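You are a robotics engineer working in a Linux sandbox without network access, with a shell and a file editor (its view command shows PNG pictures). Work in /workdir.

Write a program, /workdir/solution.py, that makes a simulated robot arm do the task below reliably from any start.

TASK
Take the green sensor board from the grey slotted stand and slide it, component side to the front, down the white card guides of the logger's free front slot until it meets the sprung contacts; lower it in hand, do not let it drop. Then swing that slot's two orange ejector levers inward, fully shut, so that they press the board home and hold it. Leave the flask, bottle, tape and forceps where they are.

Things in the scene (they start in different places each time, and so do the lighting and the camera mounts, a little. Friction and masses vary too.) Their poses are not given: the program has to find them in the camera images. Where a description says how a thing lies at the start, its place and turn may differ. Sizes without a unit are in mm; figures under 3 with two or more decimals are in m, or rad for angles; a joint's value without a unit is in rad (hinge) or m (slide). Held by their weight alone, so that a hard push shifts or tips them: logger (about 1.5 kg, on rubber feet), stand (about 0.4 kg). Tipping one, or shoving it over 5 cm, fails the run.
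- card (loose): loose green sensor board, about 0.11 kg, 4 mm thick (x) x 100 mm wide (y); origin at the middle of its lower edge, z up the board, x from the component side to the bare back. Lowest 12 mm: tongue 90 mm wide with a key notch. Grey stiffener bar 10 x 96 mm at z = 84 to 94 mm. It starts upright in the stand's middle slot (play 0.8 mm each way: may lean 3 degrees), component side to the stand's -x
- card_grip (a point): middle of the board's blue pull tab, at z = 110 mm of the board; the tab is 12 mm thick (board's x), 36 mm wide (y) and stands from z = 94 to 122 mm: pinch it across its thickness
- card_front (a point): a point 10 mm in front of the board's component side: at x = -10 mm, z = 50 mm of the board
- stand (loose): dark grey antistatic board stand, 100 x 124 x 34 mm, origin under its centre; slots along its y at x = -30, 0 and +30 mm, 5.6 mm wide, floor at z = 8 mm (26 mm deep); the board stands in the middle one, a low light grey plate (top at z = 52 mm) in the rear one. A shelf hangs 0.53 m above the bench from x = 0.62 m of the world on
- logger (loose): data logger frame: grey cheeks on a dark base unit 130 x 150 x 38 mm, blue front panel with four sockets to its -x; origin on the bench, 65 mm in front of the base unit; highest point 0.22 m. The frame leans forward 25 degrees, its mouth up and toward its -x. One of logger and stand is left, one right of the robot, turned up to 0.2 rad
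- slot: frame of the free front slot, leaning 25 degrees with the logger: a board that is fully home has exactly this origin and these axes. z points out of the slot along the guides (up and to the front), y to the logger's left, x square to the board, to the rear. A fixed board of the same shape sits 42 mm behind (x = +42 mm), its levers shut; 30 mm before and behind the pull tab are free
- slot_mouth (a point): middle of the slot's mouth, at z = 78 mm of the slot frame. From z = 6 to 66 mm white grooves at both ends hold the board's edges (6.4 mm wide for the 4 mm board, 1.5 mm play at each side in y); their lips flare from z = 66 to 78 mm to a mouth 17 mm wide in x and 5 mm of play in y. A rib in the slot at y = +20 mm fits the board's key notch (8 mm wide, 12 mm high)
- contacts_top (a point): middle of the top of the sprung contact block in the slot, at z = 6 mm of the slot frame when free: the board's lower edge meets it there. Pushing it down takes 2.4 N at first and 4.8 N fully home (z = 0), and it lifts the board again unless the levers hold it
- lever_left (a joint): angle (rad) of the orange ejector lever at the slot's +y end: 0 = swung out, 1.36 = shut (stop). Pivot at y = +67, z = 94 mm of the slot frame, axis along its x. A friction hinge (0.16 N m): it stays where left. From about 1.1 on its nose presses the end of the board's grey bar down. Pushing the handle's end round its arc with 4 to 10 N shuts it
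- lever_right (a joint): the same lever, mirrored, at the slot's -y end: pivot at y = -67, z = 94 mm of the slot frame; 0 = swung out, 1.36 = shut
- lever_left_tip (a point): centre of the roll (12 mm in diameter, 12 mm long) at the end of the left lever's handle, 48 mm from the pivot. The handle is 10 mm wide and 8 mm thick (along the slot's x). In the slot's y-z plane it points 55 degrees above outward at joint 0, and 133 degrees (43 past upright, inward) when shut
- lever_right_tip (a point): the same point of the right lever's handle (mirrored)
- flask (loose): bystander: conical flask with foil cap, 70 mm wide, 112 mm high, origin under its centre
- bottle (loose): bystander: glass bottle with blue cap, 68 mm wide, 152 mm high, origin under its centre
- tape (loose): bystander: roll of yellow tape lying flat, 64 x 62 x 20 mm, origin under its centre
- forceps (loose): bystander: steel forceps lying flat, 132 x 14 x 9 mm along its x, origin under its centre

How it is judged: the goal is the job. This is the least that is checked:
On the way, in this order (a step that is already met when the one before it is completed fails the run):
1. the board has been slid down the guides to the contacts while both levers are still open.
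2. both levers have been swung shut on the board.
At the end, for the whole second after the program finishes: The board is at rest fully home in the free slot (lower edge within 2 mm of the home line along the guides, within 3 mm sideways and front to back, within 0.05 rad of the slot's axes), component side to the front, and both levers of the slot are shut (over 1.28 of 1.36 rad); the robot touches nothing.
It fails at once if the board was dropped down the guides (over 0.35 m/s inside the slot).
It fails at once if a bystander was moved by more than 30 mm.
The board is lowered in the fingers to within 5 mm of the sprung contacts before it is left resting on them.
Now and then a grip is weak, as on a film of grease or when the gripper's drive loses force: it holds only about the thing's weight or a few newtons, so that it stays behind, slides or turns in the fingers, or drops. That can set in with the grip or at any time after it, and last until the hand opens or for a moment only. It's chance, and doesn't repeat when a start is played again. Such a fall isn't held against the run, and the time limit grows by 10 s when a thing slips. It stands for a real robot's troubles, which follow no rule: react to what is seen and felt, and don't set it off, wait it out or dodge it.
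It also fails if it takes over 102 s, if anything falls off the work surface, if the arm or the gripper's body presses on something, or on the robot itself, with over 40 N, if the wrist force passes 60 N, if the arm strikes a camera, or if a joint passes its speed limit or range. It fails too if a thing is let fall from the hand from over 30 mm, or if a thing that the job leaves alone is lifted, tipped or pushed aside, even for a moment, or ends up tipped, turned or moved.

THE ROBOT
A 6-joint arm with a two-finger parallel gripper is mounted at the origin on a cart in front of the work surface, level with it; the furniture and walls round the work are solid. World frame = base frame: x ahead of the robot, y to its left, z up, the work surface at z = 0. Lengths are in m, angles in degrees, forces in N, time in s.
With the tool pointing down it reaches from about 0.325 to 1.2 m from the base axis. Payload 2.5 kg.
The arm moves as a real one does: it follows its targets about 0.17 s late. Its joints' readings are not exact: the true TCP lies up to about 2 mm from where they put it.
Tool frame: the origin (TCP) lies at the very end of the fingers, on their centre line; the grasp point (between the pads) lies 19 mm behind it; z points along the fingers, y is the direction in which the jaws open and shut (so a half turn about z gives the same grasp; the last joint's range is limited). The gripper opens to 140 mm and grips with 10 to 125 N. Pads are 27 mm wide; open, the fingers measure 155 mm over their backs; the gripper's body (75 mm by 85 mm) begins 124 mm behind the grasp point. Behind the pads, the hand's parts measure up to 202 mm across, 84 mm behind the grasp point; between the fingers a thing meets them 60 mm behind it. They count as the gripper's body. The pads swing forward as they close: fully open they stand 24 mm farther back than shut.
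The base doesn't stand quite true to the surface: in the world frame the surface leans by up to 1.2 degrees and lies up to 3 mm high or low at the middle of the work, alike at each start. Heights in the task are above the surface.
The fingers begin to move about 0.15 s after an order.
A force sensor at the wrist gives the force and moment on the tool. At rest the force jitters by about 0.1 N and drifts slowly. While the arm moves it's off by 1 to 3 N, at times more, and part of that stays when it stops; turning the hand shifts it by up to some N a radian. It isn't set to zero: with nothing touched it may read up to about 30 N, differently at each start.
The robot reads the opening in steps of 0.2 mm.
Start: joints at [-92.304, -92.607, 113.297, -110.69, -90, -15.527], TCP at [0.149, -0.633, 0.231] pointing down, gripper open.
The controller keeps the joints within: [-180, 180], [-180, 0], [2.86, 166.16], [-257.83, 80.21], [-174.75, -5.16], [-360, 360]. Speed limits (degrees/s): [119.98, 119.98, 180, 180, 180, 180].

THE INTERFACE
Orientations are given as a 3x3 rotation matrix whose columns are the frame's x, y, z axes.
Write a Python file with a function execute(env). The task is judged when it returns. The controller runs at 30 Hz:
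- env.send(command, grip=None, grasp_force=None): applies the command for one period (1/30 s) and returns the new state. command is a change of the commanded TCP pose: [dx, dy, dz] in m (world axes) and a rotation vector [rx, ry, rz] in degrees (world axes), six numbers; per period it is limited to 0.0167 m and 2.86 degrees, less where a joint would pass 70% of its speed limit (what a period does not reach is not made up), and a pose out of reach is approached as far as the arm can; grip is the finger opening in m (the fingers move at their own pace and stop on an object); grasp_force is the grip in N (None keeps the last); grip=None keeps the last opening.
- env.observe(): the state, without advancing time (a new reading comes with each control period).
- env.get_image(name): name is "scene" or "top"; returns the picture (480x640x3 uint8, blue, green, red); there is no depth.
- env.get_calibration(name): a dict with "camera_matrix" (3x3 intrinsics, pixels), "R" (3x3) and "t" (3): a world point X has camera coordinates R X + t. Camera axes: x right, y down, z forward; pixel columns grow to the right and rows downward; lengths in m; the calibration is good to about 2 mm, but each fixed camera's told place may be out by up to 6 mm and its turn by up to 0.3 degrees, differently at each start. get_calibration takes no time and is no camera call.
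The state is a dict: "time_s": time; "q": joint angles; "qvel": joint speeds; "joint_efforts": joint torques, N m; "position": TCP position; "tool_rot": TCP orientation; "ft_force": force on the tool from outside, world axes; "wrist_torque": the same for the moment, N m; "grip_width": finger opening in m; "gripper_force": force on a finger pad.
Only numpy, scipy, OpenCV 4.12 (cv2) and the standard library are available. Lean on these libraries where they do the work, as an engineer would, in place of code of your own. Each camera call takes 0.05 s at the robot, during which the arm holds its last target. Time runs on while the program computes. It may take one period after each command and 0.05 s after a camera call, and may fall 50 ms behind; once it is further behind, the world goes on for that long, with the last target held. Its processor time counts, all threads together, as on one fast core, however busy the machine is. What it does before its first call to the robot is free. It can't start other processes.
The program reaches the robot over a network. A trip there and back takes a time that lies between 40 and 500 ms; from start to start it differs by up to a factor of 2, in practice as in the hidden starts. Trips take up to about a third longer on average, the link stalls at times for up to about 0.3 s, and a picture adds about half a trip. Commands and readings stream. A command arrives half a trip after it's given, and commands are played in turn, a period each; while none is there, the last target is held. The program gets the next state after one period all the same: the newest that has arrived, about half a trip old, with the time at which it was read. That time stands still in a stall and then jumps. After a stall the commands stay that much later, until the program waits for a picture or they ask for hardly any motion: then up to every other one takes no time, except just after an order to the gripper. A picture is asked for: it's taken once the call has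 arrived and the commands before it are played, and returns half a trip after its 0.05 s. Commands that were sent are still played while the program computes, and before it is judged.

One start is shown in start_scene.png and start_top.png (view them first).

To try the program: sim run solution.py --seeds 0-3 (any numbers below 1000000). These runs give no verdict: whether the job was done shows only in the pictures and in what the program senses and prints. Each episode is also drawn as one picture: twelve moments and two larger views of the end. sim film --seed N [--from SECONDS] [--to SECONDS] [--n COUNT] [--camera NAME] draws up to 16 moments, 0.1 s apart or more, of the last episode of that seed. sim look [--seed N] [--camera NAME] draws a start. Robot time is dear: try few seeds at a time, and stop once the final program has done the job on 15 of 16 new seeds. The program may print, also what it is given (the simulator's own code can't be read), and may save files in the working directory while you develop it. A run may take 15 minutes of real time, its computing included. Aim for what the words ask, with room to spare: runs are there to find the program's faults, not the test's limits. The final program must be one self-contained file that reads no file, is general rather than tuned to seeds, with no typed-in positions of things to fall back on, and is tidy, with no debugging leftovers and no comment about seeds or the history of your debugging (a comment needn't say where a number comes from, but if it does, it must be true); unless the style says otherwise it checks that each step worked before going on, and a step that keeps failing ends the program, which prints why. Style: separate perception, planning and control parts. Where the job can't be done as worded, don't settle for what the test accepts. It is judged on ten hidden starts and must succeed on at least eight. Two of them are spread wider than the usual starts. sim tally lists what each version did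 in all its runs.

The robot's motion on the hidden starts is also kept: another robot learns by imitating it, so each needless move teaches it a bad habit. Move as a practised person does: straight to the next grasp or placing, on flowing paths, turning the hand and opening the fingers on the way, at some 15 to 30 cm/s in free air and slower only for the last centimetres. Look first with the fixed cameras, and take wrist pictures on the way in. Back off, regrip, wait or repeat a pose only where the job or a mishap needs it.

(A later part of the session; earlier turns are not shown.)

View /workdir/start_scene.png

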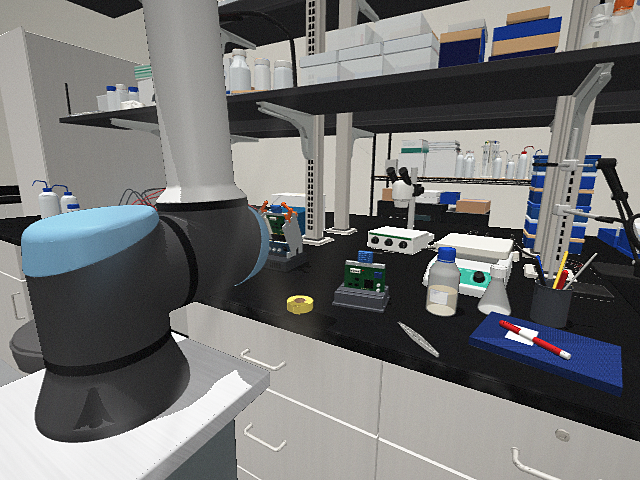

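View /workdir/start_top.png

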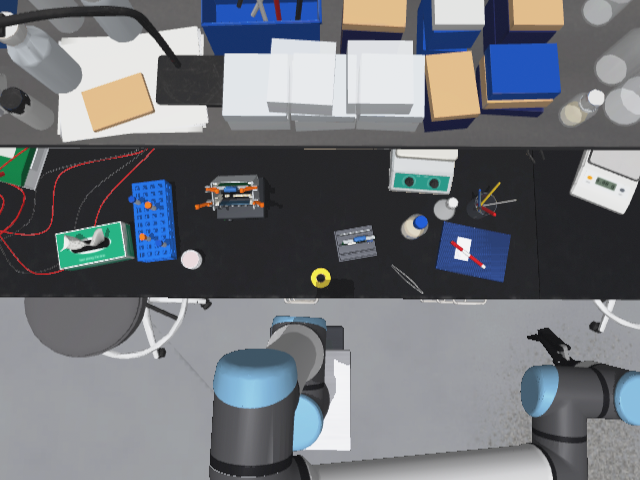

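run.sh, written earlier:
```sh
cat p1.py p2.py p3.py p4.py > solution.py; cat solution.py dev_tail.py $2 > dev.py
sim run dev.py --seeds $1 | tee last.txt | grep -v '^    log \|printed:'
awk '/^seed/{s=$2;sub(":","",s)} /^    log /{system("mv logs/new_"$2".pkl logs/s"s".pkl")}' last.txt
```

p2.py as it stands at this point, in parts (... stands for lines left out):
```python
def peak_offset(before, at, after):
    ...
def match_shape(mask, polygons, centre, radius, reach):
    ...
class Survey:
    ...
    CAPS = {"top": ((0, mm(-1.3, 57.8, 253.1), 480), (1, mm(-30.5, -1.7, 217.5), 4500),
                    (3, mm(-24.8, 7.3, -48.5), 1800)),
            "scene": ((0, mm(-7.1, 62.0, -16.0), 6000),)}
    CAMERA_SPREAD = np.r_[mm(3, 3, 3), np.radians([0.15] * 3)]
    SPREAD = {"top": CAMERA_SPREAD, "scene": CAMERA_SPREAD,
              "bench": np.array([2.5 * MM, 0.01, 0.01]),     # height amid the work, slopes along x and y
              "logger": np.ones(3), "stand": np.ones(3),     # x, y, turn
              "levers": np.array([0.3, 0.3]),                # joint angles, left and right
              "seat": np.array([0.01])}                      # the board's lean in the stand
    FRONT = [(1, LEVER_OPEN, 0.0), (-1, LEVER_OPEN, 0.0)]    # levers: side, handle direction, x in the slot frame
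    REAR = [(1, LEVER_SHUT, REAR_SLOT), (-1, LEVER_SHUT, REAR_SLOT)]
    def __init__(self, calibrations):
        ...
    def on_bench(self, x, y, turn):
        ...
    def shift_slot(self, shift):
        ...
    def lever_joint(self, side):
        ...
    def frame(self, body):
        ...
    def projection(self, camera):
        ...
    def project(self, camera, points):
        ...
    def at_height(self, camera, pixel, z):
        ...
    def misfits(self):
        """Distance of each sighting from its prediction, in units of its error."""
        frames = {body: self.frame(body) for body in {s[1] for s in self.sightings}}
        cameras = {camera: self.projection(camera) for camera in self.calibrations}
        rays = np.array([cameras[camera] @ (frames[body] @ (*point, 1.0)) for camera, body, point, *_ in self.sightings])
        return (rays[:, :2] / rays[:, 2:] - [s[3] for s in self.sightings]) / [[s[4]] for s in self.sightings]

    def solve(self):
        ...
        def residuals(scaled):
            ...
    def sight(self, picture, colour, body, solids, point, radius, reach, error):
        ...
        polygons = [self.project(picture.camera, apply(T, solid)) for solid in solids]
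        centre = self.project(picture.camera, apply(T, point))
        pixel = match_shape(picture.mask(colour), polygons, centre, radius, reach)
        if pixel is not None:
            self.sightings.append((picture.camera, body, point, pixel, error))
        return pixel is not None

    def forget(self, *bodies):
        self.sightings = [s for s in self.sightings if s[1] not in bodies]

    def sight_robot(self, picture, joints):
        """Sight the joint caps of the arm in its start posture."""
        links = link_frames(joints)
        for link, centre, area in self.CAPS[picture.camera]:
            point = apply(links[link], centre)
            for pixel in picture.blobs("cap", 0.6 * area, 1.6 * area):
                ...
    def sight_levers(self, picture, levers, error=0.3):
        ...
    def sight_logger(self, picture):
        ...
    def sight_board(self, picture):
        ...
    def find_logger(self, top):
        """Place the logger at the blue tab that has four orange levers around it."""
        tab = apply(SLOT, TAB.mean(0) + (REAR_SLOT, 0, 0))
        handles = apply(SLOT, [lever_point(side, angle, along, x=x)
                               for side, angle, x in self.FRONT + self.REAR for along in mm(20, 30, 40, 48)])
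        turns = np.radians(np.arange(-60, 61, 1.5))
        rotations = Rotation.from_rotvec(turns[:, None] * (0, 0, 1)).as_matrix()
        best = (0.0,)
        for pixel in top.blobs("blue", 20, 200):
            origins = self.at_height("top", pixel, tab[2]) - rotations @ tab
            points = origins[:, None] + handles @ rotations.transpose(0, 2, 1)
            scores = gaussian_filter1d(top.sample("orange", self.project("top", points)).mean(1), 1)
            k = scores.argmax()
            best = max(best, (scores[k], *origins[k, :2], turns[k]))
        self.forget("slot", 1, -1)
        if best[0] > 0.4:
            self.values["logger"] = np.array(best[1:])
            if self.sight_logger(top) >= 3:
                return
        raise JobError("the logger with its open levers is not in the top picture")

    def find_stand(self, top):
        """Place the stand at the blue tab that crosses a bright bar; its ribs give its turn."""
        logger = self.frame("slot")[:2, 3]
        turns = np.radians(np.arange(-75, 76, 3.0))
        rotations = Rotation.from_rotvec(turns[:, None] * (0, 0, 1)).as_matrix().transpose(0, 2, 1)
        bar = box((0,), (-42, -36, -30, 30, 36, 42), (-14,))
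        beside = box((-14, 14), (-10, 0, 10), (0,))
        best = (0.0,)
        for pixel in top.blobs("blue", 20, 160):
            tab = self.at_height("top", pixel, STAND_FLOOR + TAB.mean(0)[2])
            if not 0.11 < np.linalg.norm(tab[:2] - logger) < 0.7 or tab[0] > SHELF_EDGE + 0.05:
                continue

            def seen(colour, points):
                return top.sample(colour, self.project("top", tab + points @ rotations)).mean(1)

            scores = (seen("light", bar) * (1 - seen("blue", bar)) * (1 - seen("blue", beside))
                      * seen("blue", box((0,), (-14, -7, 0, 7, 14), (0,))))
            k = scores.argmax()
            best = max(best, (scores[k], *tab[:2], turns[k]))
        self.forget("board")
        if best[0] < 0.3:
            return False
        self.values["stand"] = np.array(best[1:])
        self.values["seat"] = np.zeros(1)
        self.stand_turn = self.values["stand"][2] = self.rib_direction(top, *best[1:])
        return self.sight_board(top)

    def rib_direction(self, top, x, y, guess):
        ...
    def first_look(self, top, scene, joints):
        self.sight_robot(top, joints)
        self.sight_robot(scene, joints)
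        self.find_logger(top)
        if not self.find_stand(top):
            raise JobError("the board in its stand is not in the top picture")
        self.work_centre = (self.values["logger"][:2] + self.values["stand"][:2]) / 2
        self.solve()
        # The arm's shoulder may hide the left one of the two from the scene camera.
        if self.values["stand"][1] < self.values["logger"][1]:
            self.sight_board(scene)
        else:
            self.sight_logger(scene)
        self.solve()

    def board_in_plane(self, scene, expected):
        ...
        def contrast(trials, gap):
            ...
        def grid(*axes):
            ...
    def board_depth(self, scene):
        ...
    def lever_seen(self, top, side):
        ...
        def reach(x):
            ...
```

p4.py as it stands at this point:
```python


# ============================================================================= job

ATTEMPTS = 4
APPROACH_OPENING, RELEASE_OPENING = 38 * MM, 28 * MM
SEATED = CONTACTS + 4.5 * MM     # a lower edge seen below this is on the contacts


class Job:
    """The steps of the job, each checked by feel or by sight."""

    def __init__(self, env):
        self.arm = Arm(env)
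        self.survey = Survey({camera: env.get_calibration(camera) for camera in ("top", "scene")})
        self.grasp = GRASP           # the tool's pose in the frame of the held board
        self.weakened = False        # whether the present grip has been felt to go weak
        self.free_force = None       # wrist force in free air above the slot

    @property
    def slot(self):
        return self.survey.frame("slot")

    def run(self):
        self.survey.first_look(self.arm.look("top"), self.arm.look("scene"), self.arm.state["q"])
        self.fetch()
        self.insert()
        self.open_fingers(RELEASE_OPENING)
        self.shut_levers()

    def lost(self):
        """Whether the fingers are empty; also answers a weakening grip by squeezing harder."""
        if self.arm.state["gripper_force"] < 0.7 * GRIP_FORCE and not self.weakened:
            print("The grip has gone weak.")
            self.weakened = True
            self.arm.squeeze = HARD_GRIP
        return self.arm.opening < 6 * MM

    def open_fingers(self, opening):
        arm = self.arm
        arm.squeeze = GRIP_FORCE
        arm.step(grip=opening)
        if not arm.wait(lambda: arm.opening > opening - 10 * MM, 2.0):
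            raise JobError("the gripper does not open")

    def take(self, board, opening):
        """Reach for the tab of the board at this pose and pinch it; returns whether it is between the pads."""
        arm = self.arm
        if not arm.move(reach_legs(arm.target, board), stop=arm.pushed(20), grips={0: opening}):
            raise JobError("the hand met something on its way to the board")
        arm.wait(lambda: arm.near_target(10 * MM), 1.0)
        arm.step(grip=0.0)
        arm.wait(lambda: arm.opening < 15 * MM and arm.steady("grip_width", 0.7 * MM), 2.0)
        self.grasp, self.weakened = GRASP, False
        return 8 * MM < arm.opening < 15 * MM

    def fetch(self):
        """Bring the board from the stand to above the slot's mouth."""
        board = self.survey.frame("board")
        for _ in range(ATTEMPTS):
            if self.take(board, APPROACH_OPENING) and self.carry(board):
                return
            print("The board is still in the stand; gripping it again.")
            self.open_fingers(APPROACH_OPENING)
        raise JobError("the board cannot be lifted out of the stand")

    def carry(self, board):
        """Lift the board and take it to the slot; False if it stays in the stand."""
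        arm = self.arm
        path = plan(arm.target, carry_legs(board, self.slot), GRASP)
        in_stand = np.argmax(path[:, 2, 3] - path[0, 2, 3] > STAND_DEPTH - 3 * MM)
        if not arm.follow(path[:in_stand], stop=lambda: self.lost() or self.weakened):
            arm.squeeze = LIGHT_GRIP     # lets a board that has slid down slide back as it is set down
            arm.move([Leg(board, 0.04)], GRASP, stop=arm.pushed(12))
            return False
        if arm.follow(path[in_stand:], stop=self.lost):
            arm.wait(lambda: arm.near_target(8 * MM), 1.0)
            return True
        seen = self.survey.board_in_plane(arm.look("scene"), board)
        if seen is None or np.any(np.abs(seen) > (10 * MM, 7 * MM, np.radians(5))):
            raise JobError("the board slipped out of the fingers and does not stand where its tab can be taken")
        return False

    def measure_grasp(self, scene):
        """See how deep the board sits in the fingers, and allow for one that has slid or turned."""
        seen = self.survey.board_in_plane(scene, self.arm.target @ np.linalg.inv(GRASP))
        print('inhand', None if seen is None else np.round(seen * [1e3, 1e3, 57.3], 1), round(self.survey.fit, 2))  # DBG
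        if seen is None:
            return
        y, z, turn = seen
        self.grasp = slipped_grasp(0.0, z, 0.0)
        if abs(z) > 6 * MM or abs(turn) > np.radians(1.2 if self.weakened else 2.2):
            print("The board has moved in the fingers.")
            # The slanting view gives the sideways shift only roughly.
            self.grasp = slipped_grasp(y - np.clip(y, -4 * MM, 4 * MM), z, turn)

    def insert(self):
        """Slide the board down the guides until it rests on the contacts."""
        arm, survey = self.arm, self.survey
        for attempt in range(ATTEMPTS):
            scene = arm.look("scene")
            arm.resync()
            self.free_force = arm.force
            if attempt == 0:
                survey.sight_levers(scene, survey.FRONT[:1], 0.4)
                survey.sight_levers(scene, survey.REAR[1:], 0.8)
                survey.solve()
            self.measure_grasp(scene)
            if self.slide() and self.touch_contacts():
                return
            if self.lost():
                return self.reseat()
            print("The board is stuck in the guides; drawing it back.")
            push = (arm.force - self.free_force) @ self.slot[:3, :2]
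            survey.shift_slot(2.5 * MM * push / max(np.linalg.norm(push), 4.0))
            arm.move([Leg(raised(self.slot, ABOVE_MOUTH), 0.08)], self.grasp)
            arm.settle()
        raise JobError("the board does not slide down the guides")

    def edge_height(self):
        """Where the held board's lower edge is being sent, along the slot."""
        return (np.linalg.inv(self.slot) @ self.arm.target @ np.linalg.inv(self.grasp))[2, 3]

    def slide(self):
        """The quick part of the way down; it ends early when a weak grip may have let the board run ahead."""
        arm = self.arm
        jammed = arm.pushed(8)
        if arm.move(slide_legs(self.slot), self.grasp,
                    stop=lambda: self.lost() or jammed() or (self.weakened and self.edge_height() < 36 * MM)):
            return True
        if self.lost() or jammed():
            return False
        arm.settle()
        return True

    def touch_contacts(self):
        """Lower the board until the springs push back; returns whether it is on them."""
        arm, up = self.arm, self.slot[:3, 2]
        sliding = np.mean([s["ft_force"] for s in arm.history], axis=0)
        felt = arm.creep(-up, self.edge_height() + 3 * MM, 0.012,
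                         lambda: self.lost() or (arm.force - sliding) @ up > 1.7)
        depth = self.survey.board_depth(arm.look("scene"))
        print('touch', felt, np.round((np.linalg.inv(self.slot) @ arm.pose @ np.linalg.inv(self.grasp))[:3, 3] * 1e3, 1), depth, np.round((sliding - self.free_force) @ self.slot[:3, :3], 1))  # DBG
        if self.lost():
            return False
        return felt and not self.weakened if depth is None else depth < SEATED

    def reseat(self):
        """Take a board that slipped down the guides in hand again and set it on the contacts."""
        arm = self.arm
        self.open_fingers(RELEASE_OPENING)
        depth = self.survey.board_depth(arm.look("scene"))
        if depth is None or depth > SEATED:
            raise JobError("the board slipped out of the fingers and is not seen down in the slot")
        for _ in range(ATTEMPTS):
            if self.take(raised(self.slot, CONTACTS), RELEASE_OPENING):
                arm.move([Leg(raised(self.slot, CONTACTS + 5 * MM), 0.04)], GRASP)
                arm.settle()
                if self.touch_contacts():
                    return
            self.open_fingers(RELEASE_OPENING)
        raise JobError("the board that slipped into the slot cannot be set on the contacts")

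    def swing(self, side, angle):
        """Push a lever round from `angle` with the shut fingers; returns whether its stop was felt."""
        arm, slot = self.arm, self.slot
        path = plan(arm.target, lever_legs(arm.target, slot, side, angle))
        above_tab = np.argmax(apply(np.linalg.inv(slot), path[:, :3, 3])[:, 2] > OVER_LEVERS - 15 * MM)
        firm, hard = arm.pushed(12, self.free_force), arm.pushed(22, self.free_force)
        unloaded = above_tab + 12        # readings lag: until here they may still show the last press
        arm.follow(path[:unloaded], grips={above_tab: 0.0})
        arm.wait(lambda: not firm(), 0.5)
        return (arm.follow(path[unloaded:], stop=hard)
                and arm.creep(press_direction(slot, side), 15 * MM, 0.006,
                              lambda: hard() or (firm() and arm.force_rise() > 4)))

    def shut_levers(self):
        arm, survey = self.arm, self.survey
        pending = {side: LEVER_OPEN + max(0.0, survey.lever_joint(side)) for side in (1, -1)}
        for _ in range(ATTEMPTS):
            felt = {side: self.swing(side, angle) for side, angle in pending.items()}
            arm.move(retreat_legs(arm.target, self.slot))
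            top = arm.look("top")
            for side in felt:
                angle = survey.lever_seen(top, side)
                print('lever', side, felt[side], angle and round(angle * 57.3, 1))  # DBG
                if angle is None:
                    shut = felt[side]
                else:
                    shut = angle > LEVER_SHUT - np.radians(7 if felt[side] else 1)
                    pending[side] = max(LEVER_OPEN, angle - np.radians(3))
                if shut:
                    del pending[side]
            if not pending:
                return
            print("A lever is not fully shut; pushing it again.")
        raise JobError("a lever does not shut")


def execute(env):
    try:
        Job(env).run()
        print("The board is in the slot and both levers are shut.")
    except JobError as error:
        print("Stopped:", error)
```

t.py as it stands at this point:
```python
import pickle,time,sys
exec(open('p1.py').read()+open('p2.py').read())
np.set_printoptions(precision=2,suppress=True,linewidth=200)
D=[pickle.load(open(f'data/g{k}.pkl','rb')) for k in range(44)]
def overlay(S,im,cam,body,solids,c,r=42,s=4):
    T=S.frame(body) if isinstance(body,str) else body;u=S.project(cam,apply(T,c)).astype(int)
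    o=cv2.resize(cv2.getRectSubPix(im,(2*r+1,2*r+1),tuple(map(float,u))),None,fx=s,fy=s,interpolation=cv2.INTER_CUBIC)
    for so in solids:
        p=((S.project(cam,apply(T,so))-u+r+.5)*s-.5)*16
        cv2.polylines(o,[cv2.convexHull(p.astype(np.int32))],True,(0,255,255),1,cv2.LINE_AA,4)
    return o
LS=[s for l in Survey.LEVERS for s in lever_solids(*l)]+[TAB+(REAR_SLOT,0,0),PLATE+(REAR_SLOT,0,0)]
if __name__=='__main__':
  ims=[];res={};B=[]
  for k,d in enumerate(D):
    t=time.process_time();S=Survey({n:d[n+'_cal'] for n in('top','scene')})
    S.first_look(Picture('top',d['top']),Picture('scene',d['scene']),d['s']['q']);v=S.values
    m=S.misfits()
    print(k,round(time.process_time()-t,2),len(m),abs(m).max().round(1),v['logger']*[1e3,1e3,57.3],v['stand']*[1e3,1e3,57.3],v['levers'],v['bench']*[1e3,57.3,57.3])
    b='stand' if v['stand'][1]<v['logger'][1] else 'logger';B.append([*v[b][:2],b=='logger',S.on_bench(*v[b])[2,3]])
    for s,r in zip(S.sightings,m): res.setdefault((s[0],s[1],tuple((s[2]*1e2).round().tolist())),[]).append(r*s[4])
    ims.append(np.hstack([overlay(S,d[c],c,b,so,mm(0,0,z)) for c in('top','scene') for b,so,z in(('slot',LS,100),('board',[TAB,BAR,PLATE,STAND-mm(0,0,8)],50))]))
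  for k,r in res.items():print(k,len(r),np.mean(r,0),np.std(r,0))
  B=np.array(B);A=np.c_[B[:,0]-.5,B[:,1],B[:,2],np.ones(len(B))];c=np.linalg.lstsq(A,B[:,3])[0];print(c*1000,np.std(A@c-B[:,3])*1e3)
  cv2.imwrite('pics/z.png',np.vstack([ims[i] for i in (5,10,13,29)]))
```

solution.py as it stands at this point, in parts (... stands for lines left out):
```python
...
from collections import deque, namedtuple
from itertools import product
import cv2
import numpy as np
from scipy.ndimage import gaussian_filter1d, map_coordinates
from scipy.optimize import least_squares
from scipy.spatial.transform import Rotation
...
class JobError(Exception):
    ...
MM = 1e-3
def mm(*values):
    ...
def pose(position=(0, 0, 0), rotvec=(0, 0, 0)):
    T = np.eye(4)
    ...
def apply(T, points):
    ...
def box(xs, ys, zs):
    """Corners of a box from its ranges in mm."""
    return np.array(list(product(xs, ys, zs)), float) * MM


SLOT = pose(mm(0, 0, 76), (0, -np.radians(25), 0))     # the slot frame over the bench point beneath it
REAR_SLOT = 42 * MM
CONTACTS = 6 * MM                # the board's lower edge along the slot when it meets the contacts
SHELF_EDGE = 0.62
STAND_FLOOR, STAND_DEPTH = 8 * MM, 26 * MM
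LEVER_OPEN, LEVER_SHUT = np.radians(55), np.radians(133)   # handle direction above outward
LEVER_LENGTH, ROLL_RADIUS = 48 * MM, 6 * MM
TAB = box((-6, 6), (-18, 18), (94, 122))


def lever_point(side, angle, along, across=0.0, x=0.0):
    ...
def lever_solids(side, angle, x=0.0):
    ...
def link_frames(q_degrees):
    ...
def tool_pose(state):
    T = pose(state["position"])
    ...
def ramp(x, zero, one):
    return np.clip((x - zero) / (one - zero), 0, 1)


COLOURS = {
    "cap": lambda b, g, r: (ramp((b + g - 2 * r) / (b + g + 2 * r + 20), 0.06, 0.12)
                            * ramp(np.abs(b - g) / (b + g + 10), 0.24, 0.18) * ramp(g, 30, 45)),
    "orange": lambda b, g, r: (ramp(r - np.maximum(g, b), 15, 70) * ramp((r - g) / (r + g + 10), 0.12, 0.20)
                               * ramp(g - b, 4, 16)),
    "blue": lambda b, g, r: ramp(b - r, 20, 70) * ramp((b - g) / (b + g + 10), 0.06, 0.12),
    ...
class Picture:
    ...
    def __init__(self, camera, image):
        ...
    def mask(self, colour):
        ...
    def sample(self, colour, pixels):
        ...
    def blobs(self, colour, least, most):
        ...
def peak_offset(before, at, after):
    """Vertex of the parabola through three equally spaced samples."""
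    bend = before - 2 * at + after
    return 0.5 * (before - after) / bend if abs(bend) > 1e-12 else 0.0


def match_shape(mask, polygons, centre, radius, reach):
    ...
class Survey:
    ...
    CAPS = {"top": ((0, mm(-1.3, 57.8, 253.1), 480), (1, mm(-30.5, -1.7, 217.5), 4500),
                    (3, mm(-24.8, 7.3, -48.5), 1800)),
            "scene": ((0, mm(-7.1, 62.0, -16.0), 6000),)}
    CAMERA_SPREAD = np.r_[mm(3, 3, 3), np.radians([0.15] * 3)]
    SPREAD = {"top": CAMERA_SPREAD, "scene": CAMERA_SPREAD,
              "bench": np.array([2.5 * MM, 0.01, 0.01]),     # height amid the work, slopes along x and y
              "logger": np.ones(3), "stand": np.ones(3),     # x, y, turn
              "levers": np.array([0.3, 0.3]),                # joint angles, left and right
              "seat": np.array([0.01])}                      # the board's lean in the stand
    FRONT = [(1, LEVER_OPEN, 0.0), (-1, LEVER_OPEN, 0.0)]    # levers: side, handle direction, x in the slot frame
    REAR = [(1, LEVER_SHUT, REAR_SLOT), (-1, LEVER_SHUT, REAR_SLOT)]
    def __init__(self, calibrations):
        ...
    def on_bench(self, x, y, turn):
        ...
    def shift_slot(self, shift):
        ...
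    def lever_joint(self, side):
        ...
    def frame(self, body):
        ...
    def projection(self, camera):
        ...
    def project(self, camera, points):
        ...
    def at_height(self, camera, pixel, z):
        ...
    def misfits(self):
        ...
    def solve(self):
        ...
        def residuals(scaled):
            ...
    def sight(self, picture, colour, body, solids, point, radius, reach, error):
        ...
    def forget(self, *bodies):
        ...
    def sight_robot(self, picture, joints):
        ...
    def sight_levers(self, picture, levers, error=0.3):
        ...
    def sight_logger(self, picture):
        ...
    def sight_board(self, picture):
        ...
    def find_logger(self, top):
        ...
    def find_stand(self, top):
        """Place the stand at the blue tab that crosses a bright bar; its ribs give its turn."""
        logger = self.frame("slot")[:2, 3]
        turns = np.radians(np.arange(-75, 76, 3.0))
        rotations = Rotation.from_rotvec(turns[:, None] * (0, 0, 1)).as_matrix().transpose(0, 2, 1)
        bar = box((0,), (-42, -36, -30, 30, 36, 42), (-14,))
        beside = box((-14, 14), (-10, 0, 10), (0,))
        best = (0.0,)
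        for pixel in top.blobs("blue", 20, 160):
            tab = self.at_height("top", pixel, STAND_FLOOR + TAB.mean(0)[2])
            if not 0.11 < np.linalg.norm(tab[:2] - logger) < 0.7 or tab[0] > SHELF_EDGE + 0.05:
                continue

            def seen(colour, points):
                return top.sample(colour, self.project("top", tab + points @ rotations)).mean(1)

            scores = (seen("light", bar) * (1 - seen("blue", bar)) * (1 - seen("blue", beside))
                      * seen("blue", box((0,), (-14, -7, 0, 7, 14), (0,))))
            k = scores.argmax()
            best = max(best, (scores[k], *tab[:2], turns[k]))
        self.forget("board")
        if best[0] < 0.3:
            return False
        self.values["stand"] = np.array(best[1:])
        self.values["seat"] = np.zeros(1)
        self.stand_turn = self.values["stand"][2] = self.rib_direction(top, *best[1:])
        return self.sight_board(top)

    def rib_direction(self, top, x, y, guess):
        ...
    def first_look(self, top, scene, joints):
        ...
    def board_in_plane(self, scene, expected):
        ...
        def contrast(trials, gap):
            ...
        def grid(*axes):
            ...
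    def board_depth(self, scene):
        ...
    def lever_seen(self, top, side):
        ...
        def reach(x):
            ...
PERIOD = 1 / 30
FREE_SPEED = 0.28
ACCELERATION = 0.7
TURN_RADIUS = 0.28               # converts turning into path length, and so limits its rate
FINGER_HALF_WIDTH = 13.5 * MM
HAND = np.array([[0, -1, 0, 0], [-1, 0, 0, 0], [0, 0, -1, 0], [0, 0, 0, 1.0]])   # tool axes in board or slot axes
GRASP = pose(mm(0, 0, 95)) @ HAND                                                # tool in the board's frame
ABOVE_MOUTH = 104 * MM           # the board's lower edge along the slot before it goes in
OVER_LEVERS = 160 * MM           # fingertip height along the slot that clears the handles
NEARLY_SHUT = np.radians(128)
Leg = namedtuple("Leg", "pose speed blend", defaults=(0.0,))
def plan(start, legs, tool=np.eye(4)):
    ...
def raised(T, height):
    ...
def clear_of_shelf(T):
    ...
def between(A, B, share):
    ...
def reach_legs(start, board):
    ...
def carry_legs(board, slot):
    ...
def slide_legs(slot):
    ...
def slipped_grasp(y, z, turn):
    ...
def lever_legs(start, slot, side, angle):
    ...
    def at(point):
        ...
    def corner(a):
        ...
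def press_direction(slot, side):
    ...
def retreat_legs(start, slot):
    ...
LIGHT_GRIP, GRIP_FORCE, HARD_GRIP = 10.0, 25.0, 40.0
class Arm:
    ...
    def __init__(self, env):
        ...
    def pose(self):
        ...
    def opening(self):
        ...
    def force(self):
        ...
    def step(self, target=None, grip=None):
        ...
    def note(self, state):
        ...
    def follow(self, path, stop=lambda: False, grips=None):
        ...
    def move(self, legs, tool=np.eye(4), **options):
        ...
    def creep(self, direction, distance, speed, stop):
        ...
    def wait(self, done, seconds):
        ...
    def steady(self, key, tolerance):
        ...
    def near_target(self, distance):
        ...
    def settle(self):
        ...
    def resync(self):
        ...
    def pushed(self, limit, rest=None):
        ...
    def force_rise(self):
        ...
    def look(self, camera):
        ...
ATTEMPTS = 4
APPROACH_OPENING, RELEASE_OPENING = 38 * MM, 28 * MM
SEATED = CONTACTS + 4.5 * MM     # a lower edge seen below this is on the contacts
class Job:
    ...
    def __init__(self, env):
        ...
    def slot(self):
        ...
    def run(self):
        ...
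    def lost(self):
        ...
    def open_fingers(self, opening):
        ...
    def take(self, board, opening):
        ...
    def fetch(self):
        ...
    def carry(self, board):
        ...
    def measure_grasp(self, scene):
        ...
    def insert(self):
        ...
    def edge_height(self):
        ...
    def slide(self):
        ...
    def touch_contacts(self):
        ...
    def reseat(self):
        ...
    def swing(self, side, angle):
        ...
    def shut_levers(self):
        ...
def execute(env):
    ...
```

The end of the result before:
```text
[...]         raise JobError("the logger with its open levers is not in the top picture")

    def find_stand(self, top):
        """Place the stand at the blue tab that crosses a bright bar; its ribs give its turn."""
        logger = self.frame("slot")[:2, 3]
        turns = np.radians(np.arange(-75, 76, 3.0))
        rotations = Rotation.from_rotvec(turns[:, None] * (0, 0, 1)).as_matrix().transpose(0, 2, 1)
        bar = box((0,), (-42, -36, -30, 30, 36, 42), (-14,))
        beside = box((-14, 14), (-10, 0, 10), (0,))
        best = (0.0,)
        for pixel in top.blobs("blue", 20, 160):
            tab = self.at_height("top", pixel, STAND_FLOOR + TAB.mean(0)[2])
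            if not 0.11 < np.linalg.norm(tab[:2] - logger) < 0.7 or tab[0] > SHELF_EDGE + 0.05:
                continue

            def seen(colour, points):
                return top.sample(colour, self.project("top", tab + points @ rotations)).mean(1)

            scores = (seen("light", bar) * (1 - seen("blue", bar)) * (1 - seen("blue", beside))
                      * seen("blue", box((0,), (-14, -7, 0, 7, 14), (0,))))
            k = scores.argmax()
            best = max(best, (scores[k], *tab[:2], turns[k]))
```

```bash
cd /workdir; python3 - <<'E'
s=open('p2.py').read()
s=s.replace('''    def forget(self, *bodies):
        self.sightings = [s for s in self.sightings if s[1] not in bodies]

''','').replace('        self.forget("slot", 1, -1)\n','        self.ls = best[0]; self.ss = [0]  # DBG\n').replace('        self.forget("board")\n','            self.ss.append(scores[k])  # DBG\n')
s=s.replace(' (*point, 1.0)) for camera',' (*point, 1.0))\n                         for camera')
s=s.replace('''            return False
        self.values["stand"]''','''            raise JobError("the board in its stand is not in the top picture")
        self.values["stand"]''').replace('        self.values["seat"] = np.zeros(1)\n','')
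s=s.replace('        return self.sight_board(top)\n','        if not self.sight_board(top):\n            raise JobError("the board\'s tab cannot be located in the top picture")\n')
s=s.replace('''        if not self.find_stand(top):
            raise JobError("the board in its stand is not in the top picture")
''','        self.find_stand(top)\n')
open('p2.py','w').write(s)
E
cat p1.py p2.py p3.py p4.py > full.py; cat > st.py <<'E'
import pickle
exec(open('full.py').read())
np.set_printoptions(precision=2,suppress=True)
D=[pickle.load(open(f'data/g{k}.pkl','rb')) for k in range(44)];ref={}
for g in (1,.6,1.35):
    R=[]
    for k,d in enumerate(D):
        S=Survey({n:d[n+'_cal'] for n in('top','scene')})
        try:S.first_look(*[Picture(n,np.clip(d[n]*float(g),0,255).astype(np.uint8)) for n in('top','scene')],d['s']['q'])
        except JobError as e: print(g,k,e,S.ls,max(S.ss));continue
        v=np.r_[S.values['logger'],S.values['stand']]*([1e3,1e3,57.3]*2);ref.setdefault(k,v)
        R.append([S.ls,*sorted(S.ss)[:-3:-1],len(S.sightings),*abs(v-ref[k])])
    print(g,'min',np.min(R,0)[:4],'max',np.max(R,0))
E
python3 st.py
```

```text
1 min [ 0.79  0.57  0.01 12.  ] max [ 0.98  0.92  0.05 14.    0.    0.    0.    0.    0.    0.  ]
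0.6 min [ 0.67  0.34  0.02 12.  ] max [ 0.95  0.54  0.16 14.    1.44  1.01  0.32  1.31  1.53  0.1 ]
1.35 4 the board in its stand is not in the top picture 0.87328357 0.03547689
1.35 5 the board in its stand is not in the top picture 0.938505 0.031893022
1.35 7 the board in its stand is not in the top picture 0.9309363 0.03393175
1.35 15 the board in its stand is not in the top picture 0.88820004 0.027119715
1.35 22 the board in its stand is not in the top picture 0.93650526 0.011627345
1.35 24 the board in its stand is not in the top picture 0.90705085 0.01158425
1.35 min [ 0.81  0.46  0.01 11.  ] max [  0.99   1.     0.25  14.     1.19   1.02   0.41   1.15   2.05 346.69]
```

```bash
cd /workdir; python3 - <<'E'
s=open('p1.py').read()
s=s.replace('ramp(b - r, 20, 70) * ramp((b - g) / (b + g + 10), 0.06, 0.12),','''(ramp(b - r, 20, 70) * ramp((b - r) / (b + r + 10), 0.08, 0.16)
                             * np.maximum(ramp((b - g) / (b + g + 10), 0.06, 0.12), ramp(b, 190, 220))),''')
open('p1.py','w').write(s)
s=open('p2.py').read()
s=s.replace('return 0.5 * (before - after) / bend if','return np.clip(0.5 * (before - after) / bend, -1, 1) if').replace('best[0] < 0.3','best[0] < 0.22')
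open('p2.py','w').write(s)
E
cat p1.py p2.py p3.py p4.py > full.py; python3 st.py; grep -v "# DBG" full.py > solution.py; awk 'length>120' solution.py; grep -n "print\|DBG\|self.fit\|self.ss" solution.py; sim run solution.py --seeds 100-107
```

```text
1 min [ 0.79  0.57  0.01 12.  ] max [ 0.98  0.92  0.46 14.    0.    0.    0.    0.    0.    0.  ]
0.6 min [ 0.67  0.34  0.02 12.  ] max [ 0.95  0.54  0.16 14.    1.44  1.01  0.32  1.3   1.51  0.1 ]
1.35 min [ 0.81  0.72  0.01 11.  ] max [ 0.99  1.    0.83 14.    1.78  1.1   0.41  1.3   0.91  0.19]
695:            print("The grip has gone weak.")
724:            print("The board is still in the stand; gripping it again.")
753:            print("The board has moved in the fingers.")
773:            print("The board is stuck in the guides; drawing it back.")
854:            print("A lever is not fully shut; pushing it again.")
861:        print("The board is in the slot and both levers are shut.")
863:        print("Stopped:", error)
seed 100: ran (25.38 s, 0.18 s of it while the program computed)
  peaks (forces smoothed over 0.04 s; joint_speed as a share of its limit): {'wrist_N': 30.67, 'joint_speed': 0.36}
  printed:
    The grip has gone weak.
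    The board is still in the stand; gripping it again.
    The board is in the slot and both levers are shut.
seed 101: ran (22.2 s, 0.1 s of it while the program computed)
  peaks (forces smoothed over 0.04 s; joint_speed as a share of its limit): {'wrist_N': 25.9, 'joint_speed': 0.43}
  printed:
    The board is in the slot and both levers are shut.
seed 102: ran (23.42 s, 0.19 s of it while the program computed)
  peaks (forces smoothed over 0.04 s; joint_speed as a share of its limit): {'wrist_N': 26.18, 'joint_speed': 0.41}
  printed:
    The board is in the slot and both levers are shut.
seed 103: ran (22.67 s, 0.18 s of it while the program computed)
  peaks (forces smoothed over 0.04 s; joint_speed as a share of its limit): {'wrist_N': 30.23, 'joint_speed': 0.35}
  printed:
    The board is in the slot and both levers are shut.
seed 104: ran (23.21 s, 0.19 s of it while the program computed)
  peaks (forces smoothed over 0.04 s; joint_speed as a share of its limit): {'wrist_N': 28.91, 'joint_speed': 0.35}
  printed:
    The board is in the slot and both levers are shut.
seed 105: ran (22.25 s, 0.19 s of it while the program computed)
  peaks (forces smoothed over 0.04 s; joint_speed as a share of its limit): {'wrist_N': 26.56, 'joint_speed': 0.34}
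  printed:
    The board is in the slot and both levers are shut.
seed 106: ran (22.85 s, 0.14 s of it while the program computed)
  peaks (forces smoothed over 0.04 s; joint_speed as a share of its limit): {'wrist_N': 28.58, 'joint_speed': 0.35}
  printed:
    The board is in the slot and both levers are shut.
seed 107: ran (23.67 s, 0.13 s of it while the program computed)
  peaks (forces smoothed over 0.04 s; joint_speed as a share of its limit): {'wrist_N': 29.93, 'joint_speed': 0.44}
  printed:
    The board is in the slot and both levers are shut.
seed 100 drawn, picture: /workdir/pics/film_75_100.png
seed 101 drawn, picture: /workdir/pics/film_75_101.png
seed 102 drawn, picture: /workdir/pics/film_75_102.png
seed 103 drawn, picture: /workdir/pics/film_75_103.png
seed 104 drawn, picture: /workdir/pics/film_75_104.png
seed 105 drawn, picture: /workdir/pics/film_75_105.png
seed 106 drawn, picture: /workdir/pics/film_75_106.png
seed 107 drawn, picture: /workdir/pics/film_75_107.png
8 run
```

```bash
cd /workdir; sed 's/            self.ss.append(scores\[k\])  # DBG/            self.ss.append(scores[k]); ALL.append((scores[k],*tab[:2]))/' full.py > f2.py; sed "s/full.py/f2.py/; s/^import pickle/import pickle;ALL=[];BAD=[]/; s/^        v=np.r_/        BAD+=[a for a in sorted(ALL)[:-1] if a[0]>.17];ALL.clear()\n&/" st.py > st2.py; echo 'print(np.array(BAD))' >> st2.py; python3 st2.py | tail -40
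```

```text
 [ 0.52 -0.09 -0.04]
 [ 0.55  0.24 -0.06]
 [ 0.7   0.25  0.06]
 [ 0.25 -0.04 -0.06]
 [ 0.73  0.25 -0.04]
 [ 0.76  0.25  0.04]
 [ 0.35  0.42  0.61]
 [ 0.26  0.02 -0.05]
 [ 0.56  0.25 -0.05]
 [ 0.33  0.01 -0.06]
 [ 0.34  0.42  0.61]
 [ 0.25  0.43  0.6 ]
 [ 0.67  0.26 -0.05]
 [ 0.76  0.26  0.04]
 [ 0.57  0.25  0.02]
 [ 0.58  0.25 -0.05]
 [ 0.63  0.25  0.02]
 [ 0.34  0.43  0.61]
 [ 0.66  0.25 -0.07]
 [ 0.66  0.25  0.04]
 [ 0.63  0.25 -0.05]
 [ 0.37  0.42  0.62]
 [ 0.54  0.25 -0.04]
 [ 0.7   0.25  0.04]
 [ 0.33  0.43  0.61]
 [ 0.55  0.26 -0.04]
 [ 0.66  0.26  0.04]
 [ 0.34  0.43  0.61]
 [ 0.41 -0.08 -0.05]
 [ 0.53  0.26  0.05]
 [ 0.63  0.26 -0.04]
 [ 0.3   0.43  0.6 ]
 [ 0.77  0.26  0.05]
 [ 0.27  0.42  0.59]
 [ 0.43 -0.09 -0.04]
 [ 0.32  0.43  0.6 ]
 [ 0.56  0.26  0.04]
 [ 0.61  0.26 -0.04]
 [ 0.29  0.42  0.61]
 [ 0.66  0.25 -0.06]]
```

```bash
cd /workdir; sed -i 's/^SHELF_EDGE = 0.62/&\nLEAST_REACH = 0.325/' p1.py; python3 - <<'E'
s=open('p2.py').read()
s=s.replace('''            if not 0.11 < np.linalg.norm(tab[:2] - logger) < 0.7 or tab[0] > SHELF_EDGE + 0.05:
''','''            reachable = np.linalg.norm(tab[:2]) > LEAST_REACH - 0.01 and tab[0] < SHELF_EDGE + 0.05
            if not reachable or not 0.11 < np.linalg.norm(tab[:2] - logger) < 0.7:
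''')
open('p2.py','w').write(s)
E
cat p1.py p2.py p3.py p4.py > full.py; python3 st.py; grep -v "# DBG" full.py > solution.py; (sim run solution.py --seeds 200-207;sim run solution.py --seeds 208-215) | grep -v 'printed\|drawn' | sed 's/peaks (.*limit)//'
python3 - <<'E'
import cv2,glob,numpy as np
r=[]
for s in range(200,216):
    im=cv2.imread(glob.glob(f'pics/film_*_{s}.png')[-1])
    r.append(cv2.resize(np.hstack([im[820:970,160:420],im[840:990,790:1030]]),None,fx=1.9,fy=1.7,interpolation=cv2.INTER_CUBIC))
cv2.imwrite('pics/z.png',(255*(np.vstack([np.hstack(r[i:i+2]) for i in range(0,16,2)])/255)**.75).astype(np.uint8))
E
```

View /workdir/pics/z.png

```text
1 min [ 0.79  0.57  0.01 12.  ] max [ 0.98  0.92  0.05 14.    0.    0.    0.    0.    0.    0.  ]
0.6 min [ 0.67  0.34  0.02 12.  ] max [ 0.95  0.54  0.16 14.    1.44  1.01  0.32  1.3   1.51  0.1 ]
1.35 min [ 0.81  0.72  0.01 11.  ] max [ 0.99  1.    0.37 14.    1.78  1.1   0.41  1.3   0.91  0.19]
seed 200: ran (22.42 s, 0.22 s of it while the program computed)
  : {'wrist_N': 25.22, 'joint_speed': 0.38}
    The board is in the slot and both levers are shut.
seed 201: ran (23.21 s, 0.17 s of it while the program computed)
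  : {'wrist_N': 28.21, 'joint_speed': 0.41}
    The board is in the slot and both levers are shut.
seed 202: ran (24.13 s, 0.12 s of it while the program computed)
  : {'wrist_N': 33.12, 'joint_speed': 0.43}
    The board is in the slot and both levers are shut.
seed 203: ran (23.32 s, 0.19 s of it while the program computed)
  : {'wrist_N': 26.43, 'joint_speed': 0.34}
    The board has moved in the fingers.
    The board is in the slot and both levers are shut.
seed 204: ran (21.69 s, 0.17 s of it while the program computed)
  : {'wrist_N': 26.0, 'joint_speed': 0.38}
    The board is in the slot and both levers are shut.
seed 205: ran (22.36 s, 0.17 s of it while the program computed)
  : {'wrist_N': 25.59, 'joint_speed': 0.39}
    The board is in the slot and both levers are shut.
seed 206: ran (23.46 s, 0.19 s of it while the program computed)
  : {'wrist_N': 29.55, 'joint_speed': 0.33}
    The board is in the slot and both levers are shut.
seed 207: ran (21.36 s, 0.17 s of it while the program computed)
  : {'wrist_N': 23.62, 'joint_speed': 0.42}
    The board is in the slot and both levers are shut.
8 run
seed 208: ran (24.66 s, 0.12 s of it while the program computed)
  : {'wrist_N': 27.13, 'joint_speed': 0.39}
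    The grip has gone weak.
    The board is in the slot and both levers are shut.
seed 209: ran (21.98 s, 0.18 s of it while the program computed)
  : {'wrist_N': 27.57, 'joint_speed': 0.38}
    The board is in the slot and both levers are shut.
seed 210: ran (22.97 s, 0.18 s of it while the program computed)
  : {'wrist_N': 30.73, 'joint_speed': 0.34}
    The board is in the slot and both levers are shut.
seed 211: ran (21.94 s, 0.17 s of it while the program computed)
  : {'wrist_N': 25.38, 'joint_speed': 0.39}
    The board is in the slot and both levers are shut.
seed 212: ran (22.47 s, 0.1 s of it while the program computed)
  : {'wrist_N': 27.0, 'joint_speed': 0.42}
    The board is in the slot and both levers are shut.
seed 213: ran (22.01 s, 0.12 s of it while the program computed)
  : {'wrist_N': 24.87, 'joint_speed': 0.35}
    The board is in the slot and both levers are shut.
seed 214: ran (22.35 s, 0.17 s of it while the program computed)
  : {'wrist_N': 27.99, 'joint_speed': 0.33}
    The board is in the slot and both levers are shut.
seed 215: ran (21.05 s, 0.13 s of it while the program computed)
  : {'wrist_N': 25.73, 'joint_speed': 0.42}
    The board is in the slot and both levers are shut.
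8 run
```

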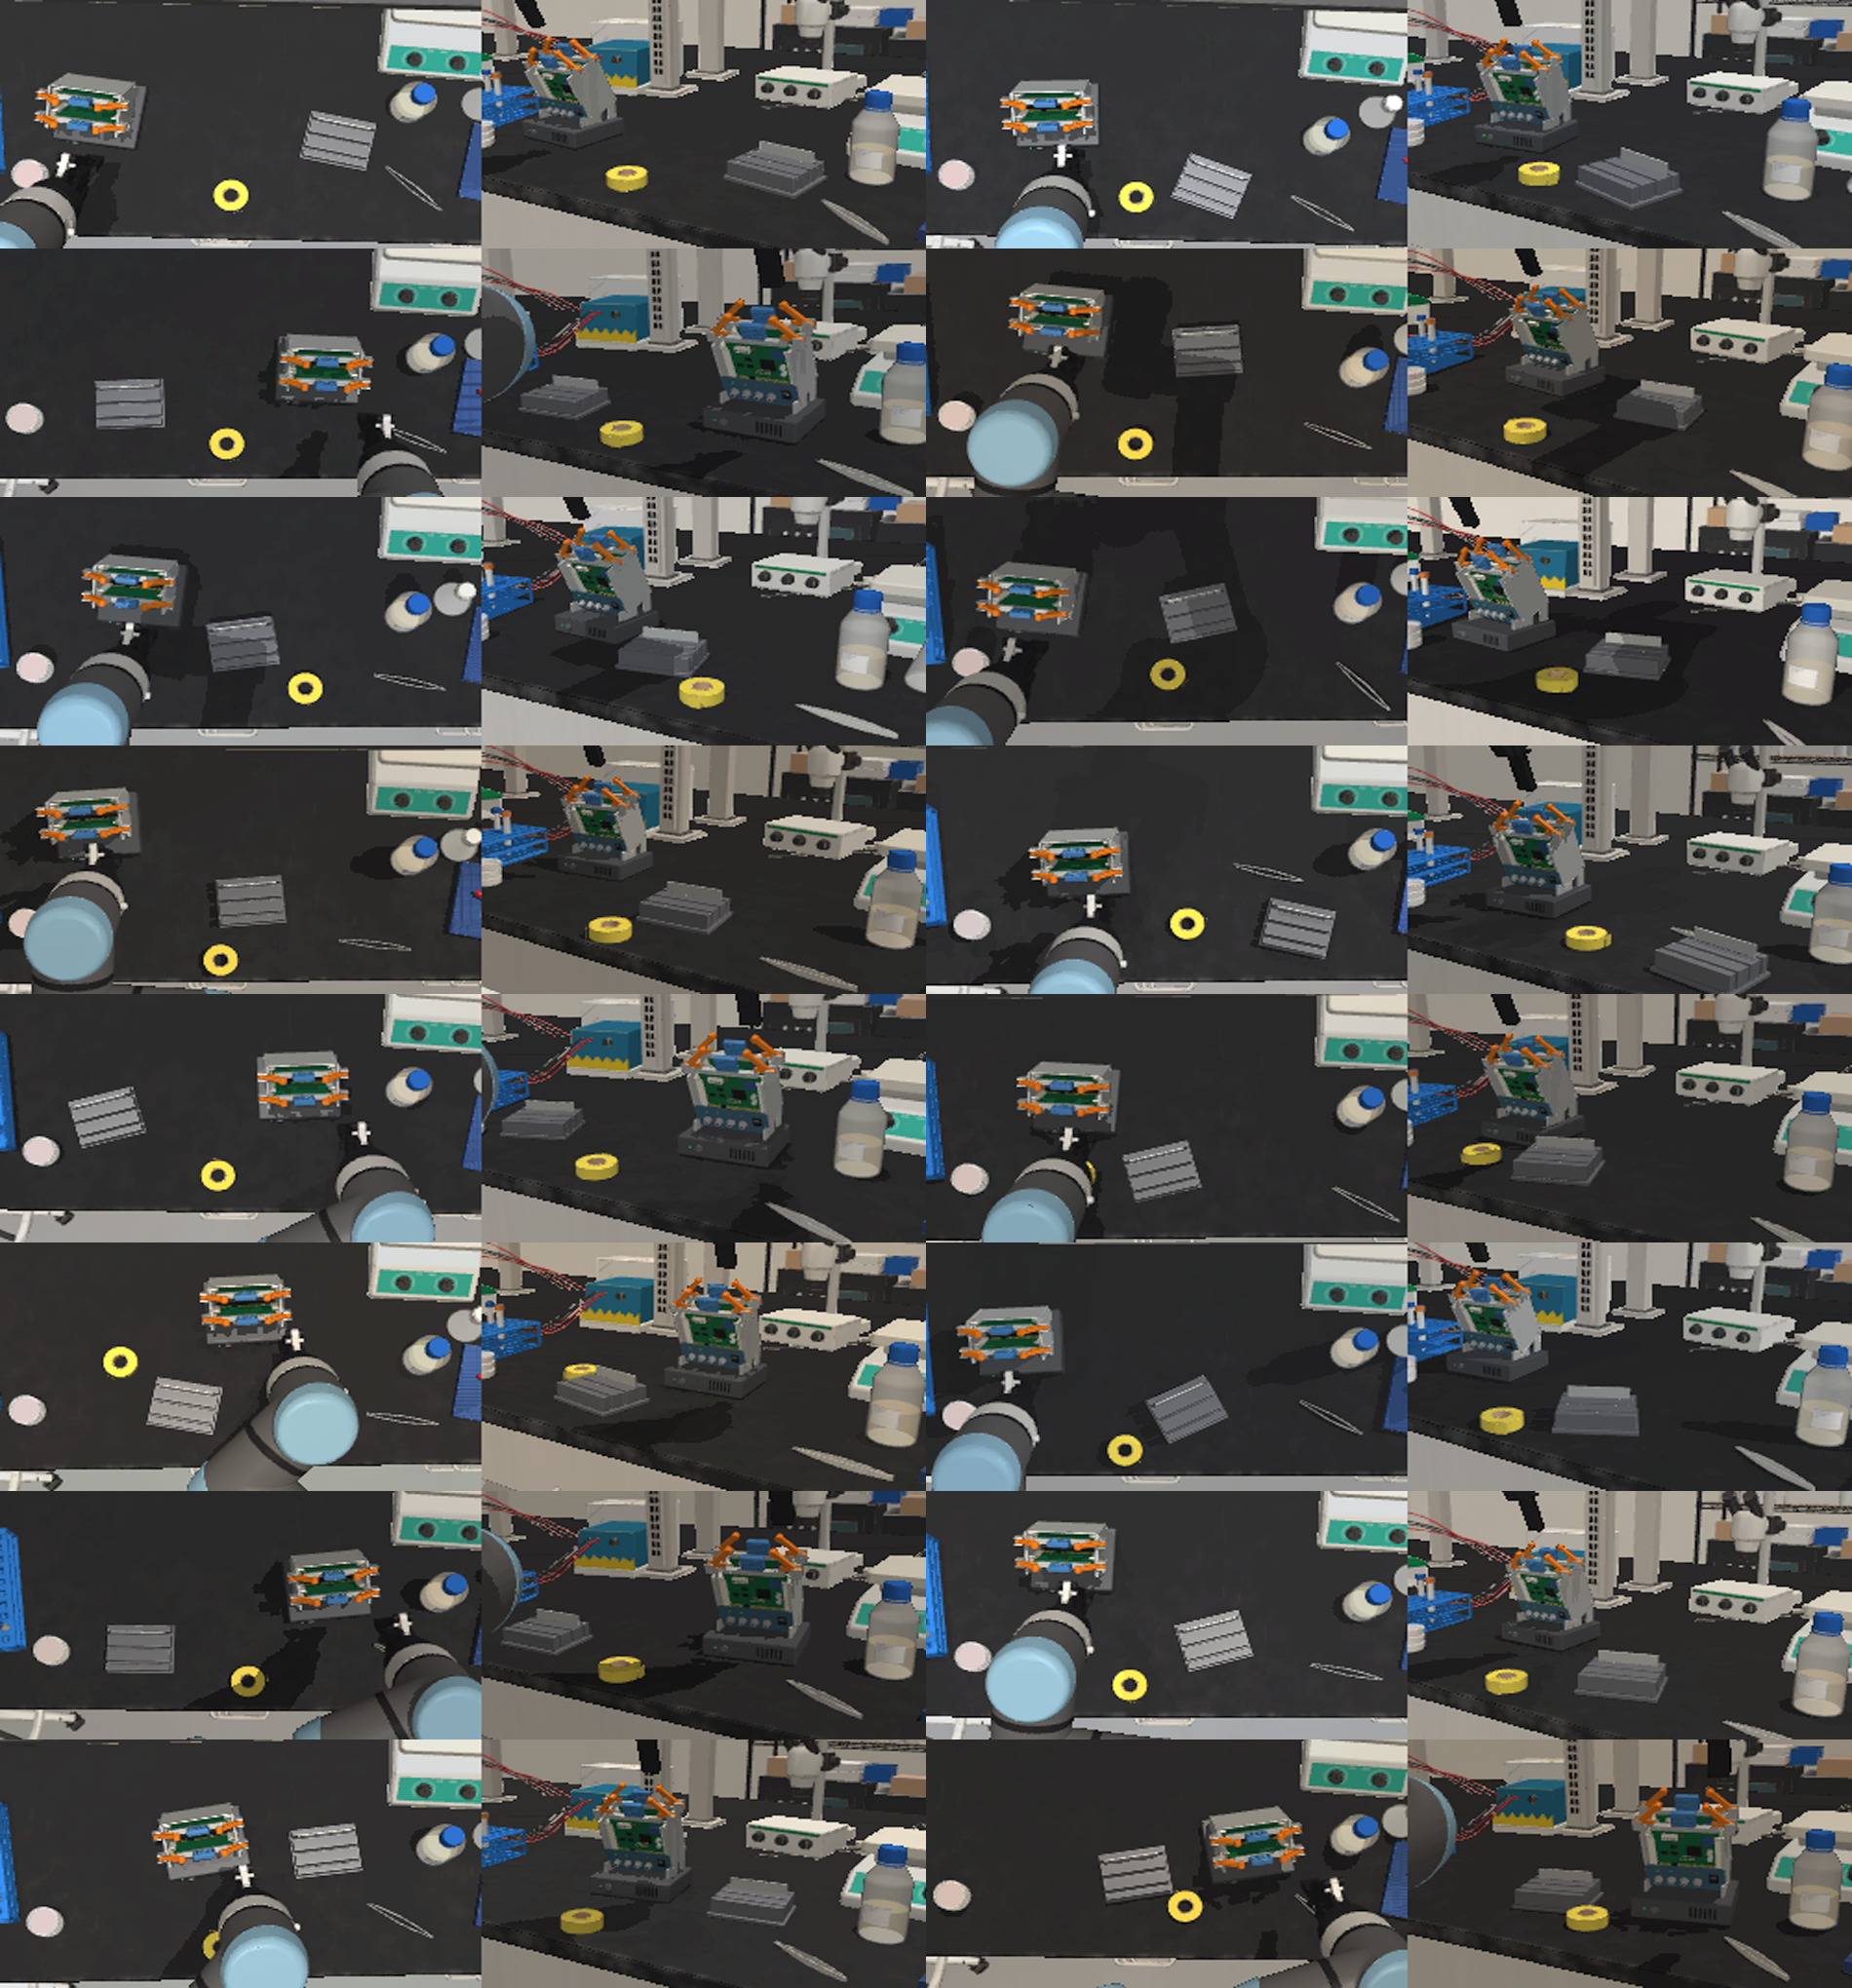

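```bash
cd /workdir; sim tally | tail -15; grep -n -i "seed\|dbg\|debug\|open(\|pickle" solution.py; grep -n "^import\|^from" solution.py; mkdir -p dev && mv $(ls *.py | grep -v '^solution.py$') run.sh last.txt data logs dev/; ls
```

```text
version 1, grab.py: 44 runs, on seeds 0-43; peak wrist force 0 N, highest fall 0 mm, largest shift of a thing to be left alone 0 mm
version 2, dev.py: 1 runs, on seeds 5; peak wrist force 60 N, highest fall 0 mm, largest shift of a thing to be left alone 1 mm
version 3, dev.py: 2 runs, on seeds 0-1; peak wrist force 38 N, highest fall 0 mm, largest shift of a thing to be left alone 0 mm
version 4, dev.py: 10 runs, on seeds 2-4,8-13,42; peak wrist force 34 N, highest fall 1 mm, largest shift of a thing to be left alone 2 mm
version 5, dev.py: 1 runs, on seeds 14; peak wrist force 25 N, highest fall 1 mm, largest shift of a thing to be left alone 0 mm
version 6, dev.py: 1 runs, on seeds 15; peak wrist force 25 N, highest fall 0 mm, largest shift of a thing to be left alone 0 mm
version 7, dev.py: 1 runs, on seeds 16; peak wrist force 30 N, highest fall 1 mm, largest shift of a thing to be left alone 0 mm
version 8, dev.py: 4 runs, on seeds 0-1,17-18; peak wrist force 30 N, highest fall 0 mm, largest shift of a thing to be left alone 1 mm
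version 9, dev.py: 3 runs, on seeds 18-20; peak wrist force 29 N, highest fall 1 mm, largest shift of a thing to be left alone 0 mm
version 10, solution.py: 8 runs, on seeds 100-107; peak wrist force 31 N, highest fall 1 mm, largest shift of a thing to be left alone 0 mm
version 11, solution.py as it stands: 16 runs, on seeds 200-215; peak wrist force 33 N, highest fall 1 mm, largest shift of a thing to be left alone 0 mm
7:from collections import deque, namedtuple
8:from itertools import product
10:import cv2
11:import numpy as np
12:from scipy.ndimage import gaussian_filter1d, map_coordinates
13:from scipy.optimize import least_squares
14:from scipy.spatial.transform import Rotation
dev
pics
solution.py
start_scene.png
start_top.png
```

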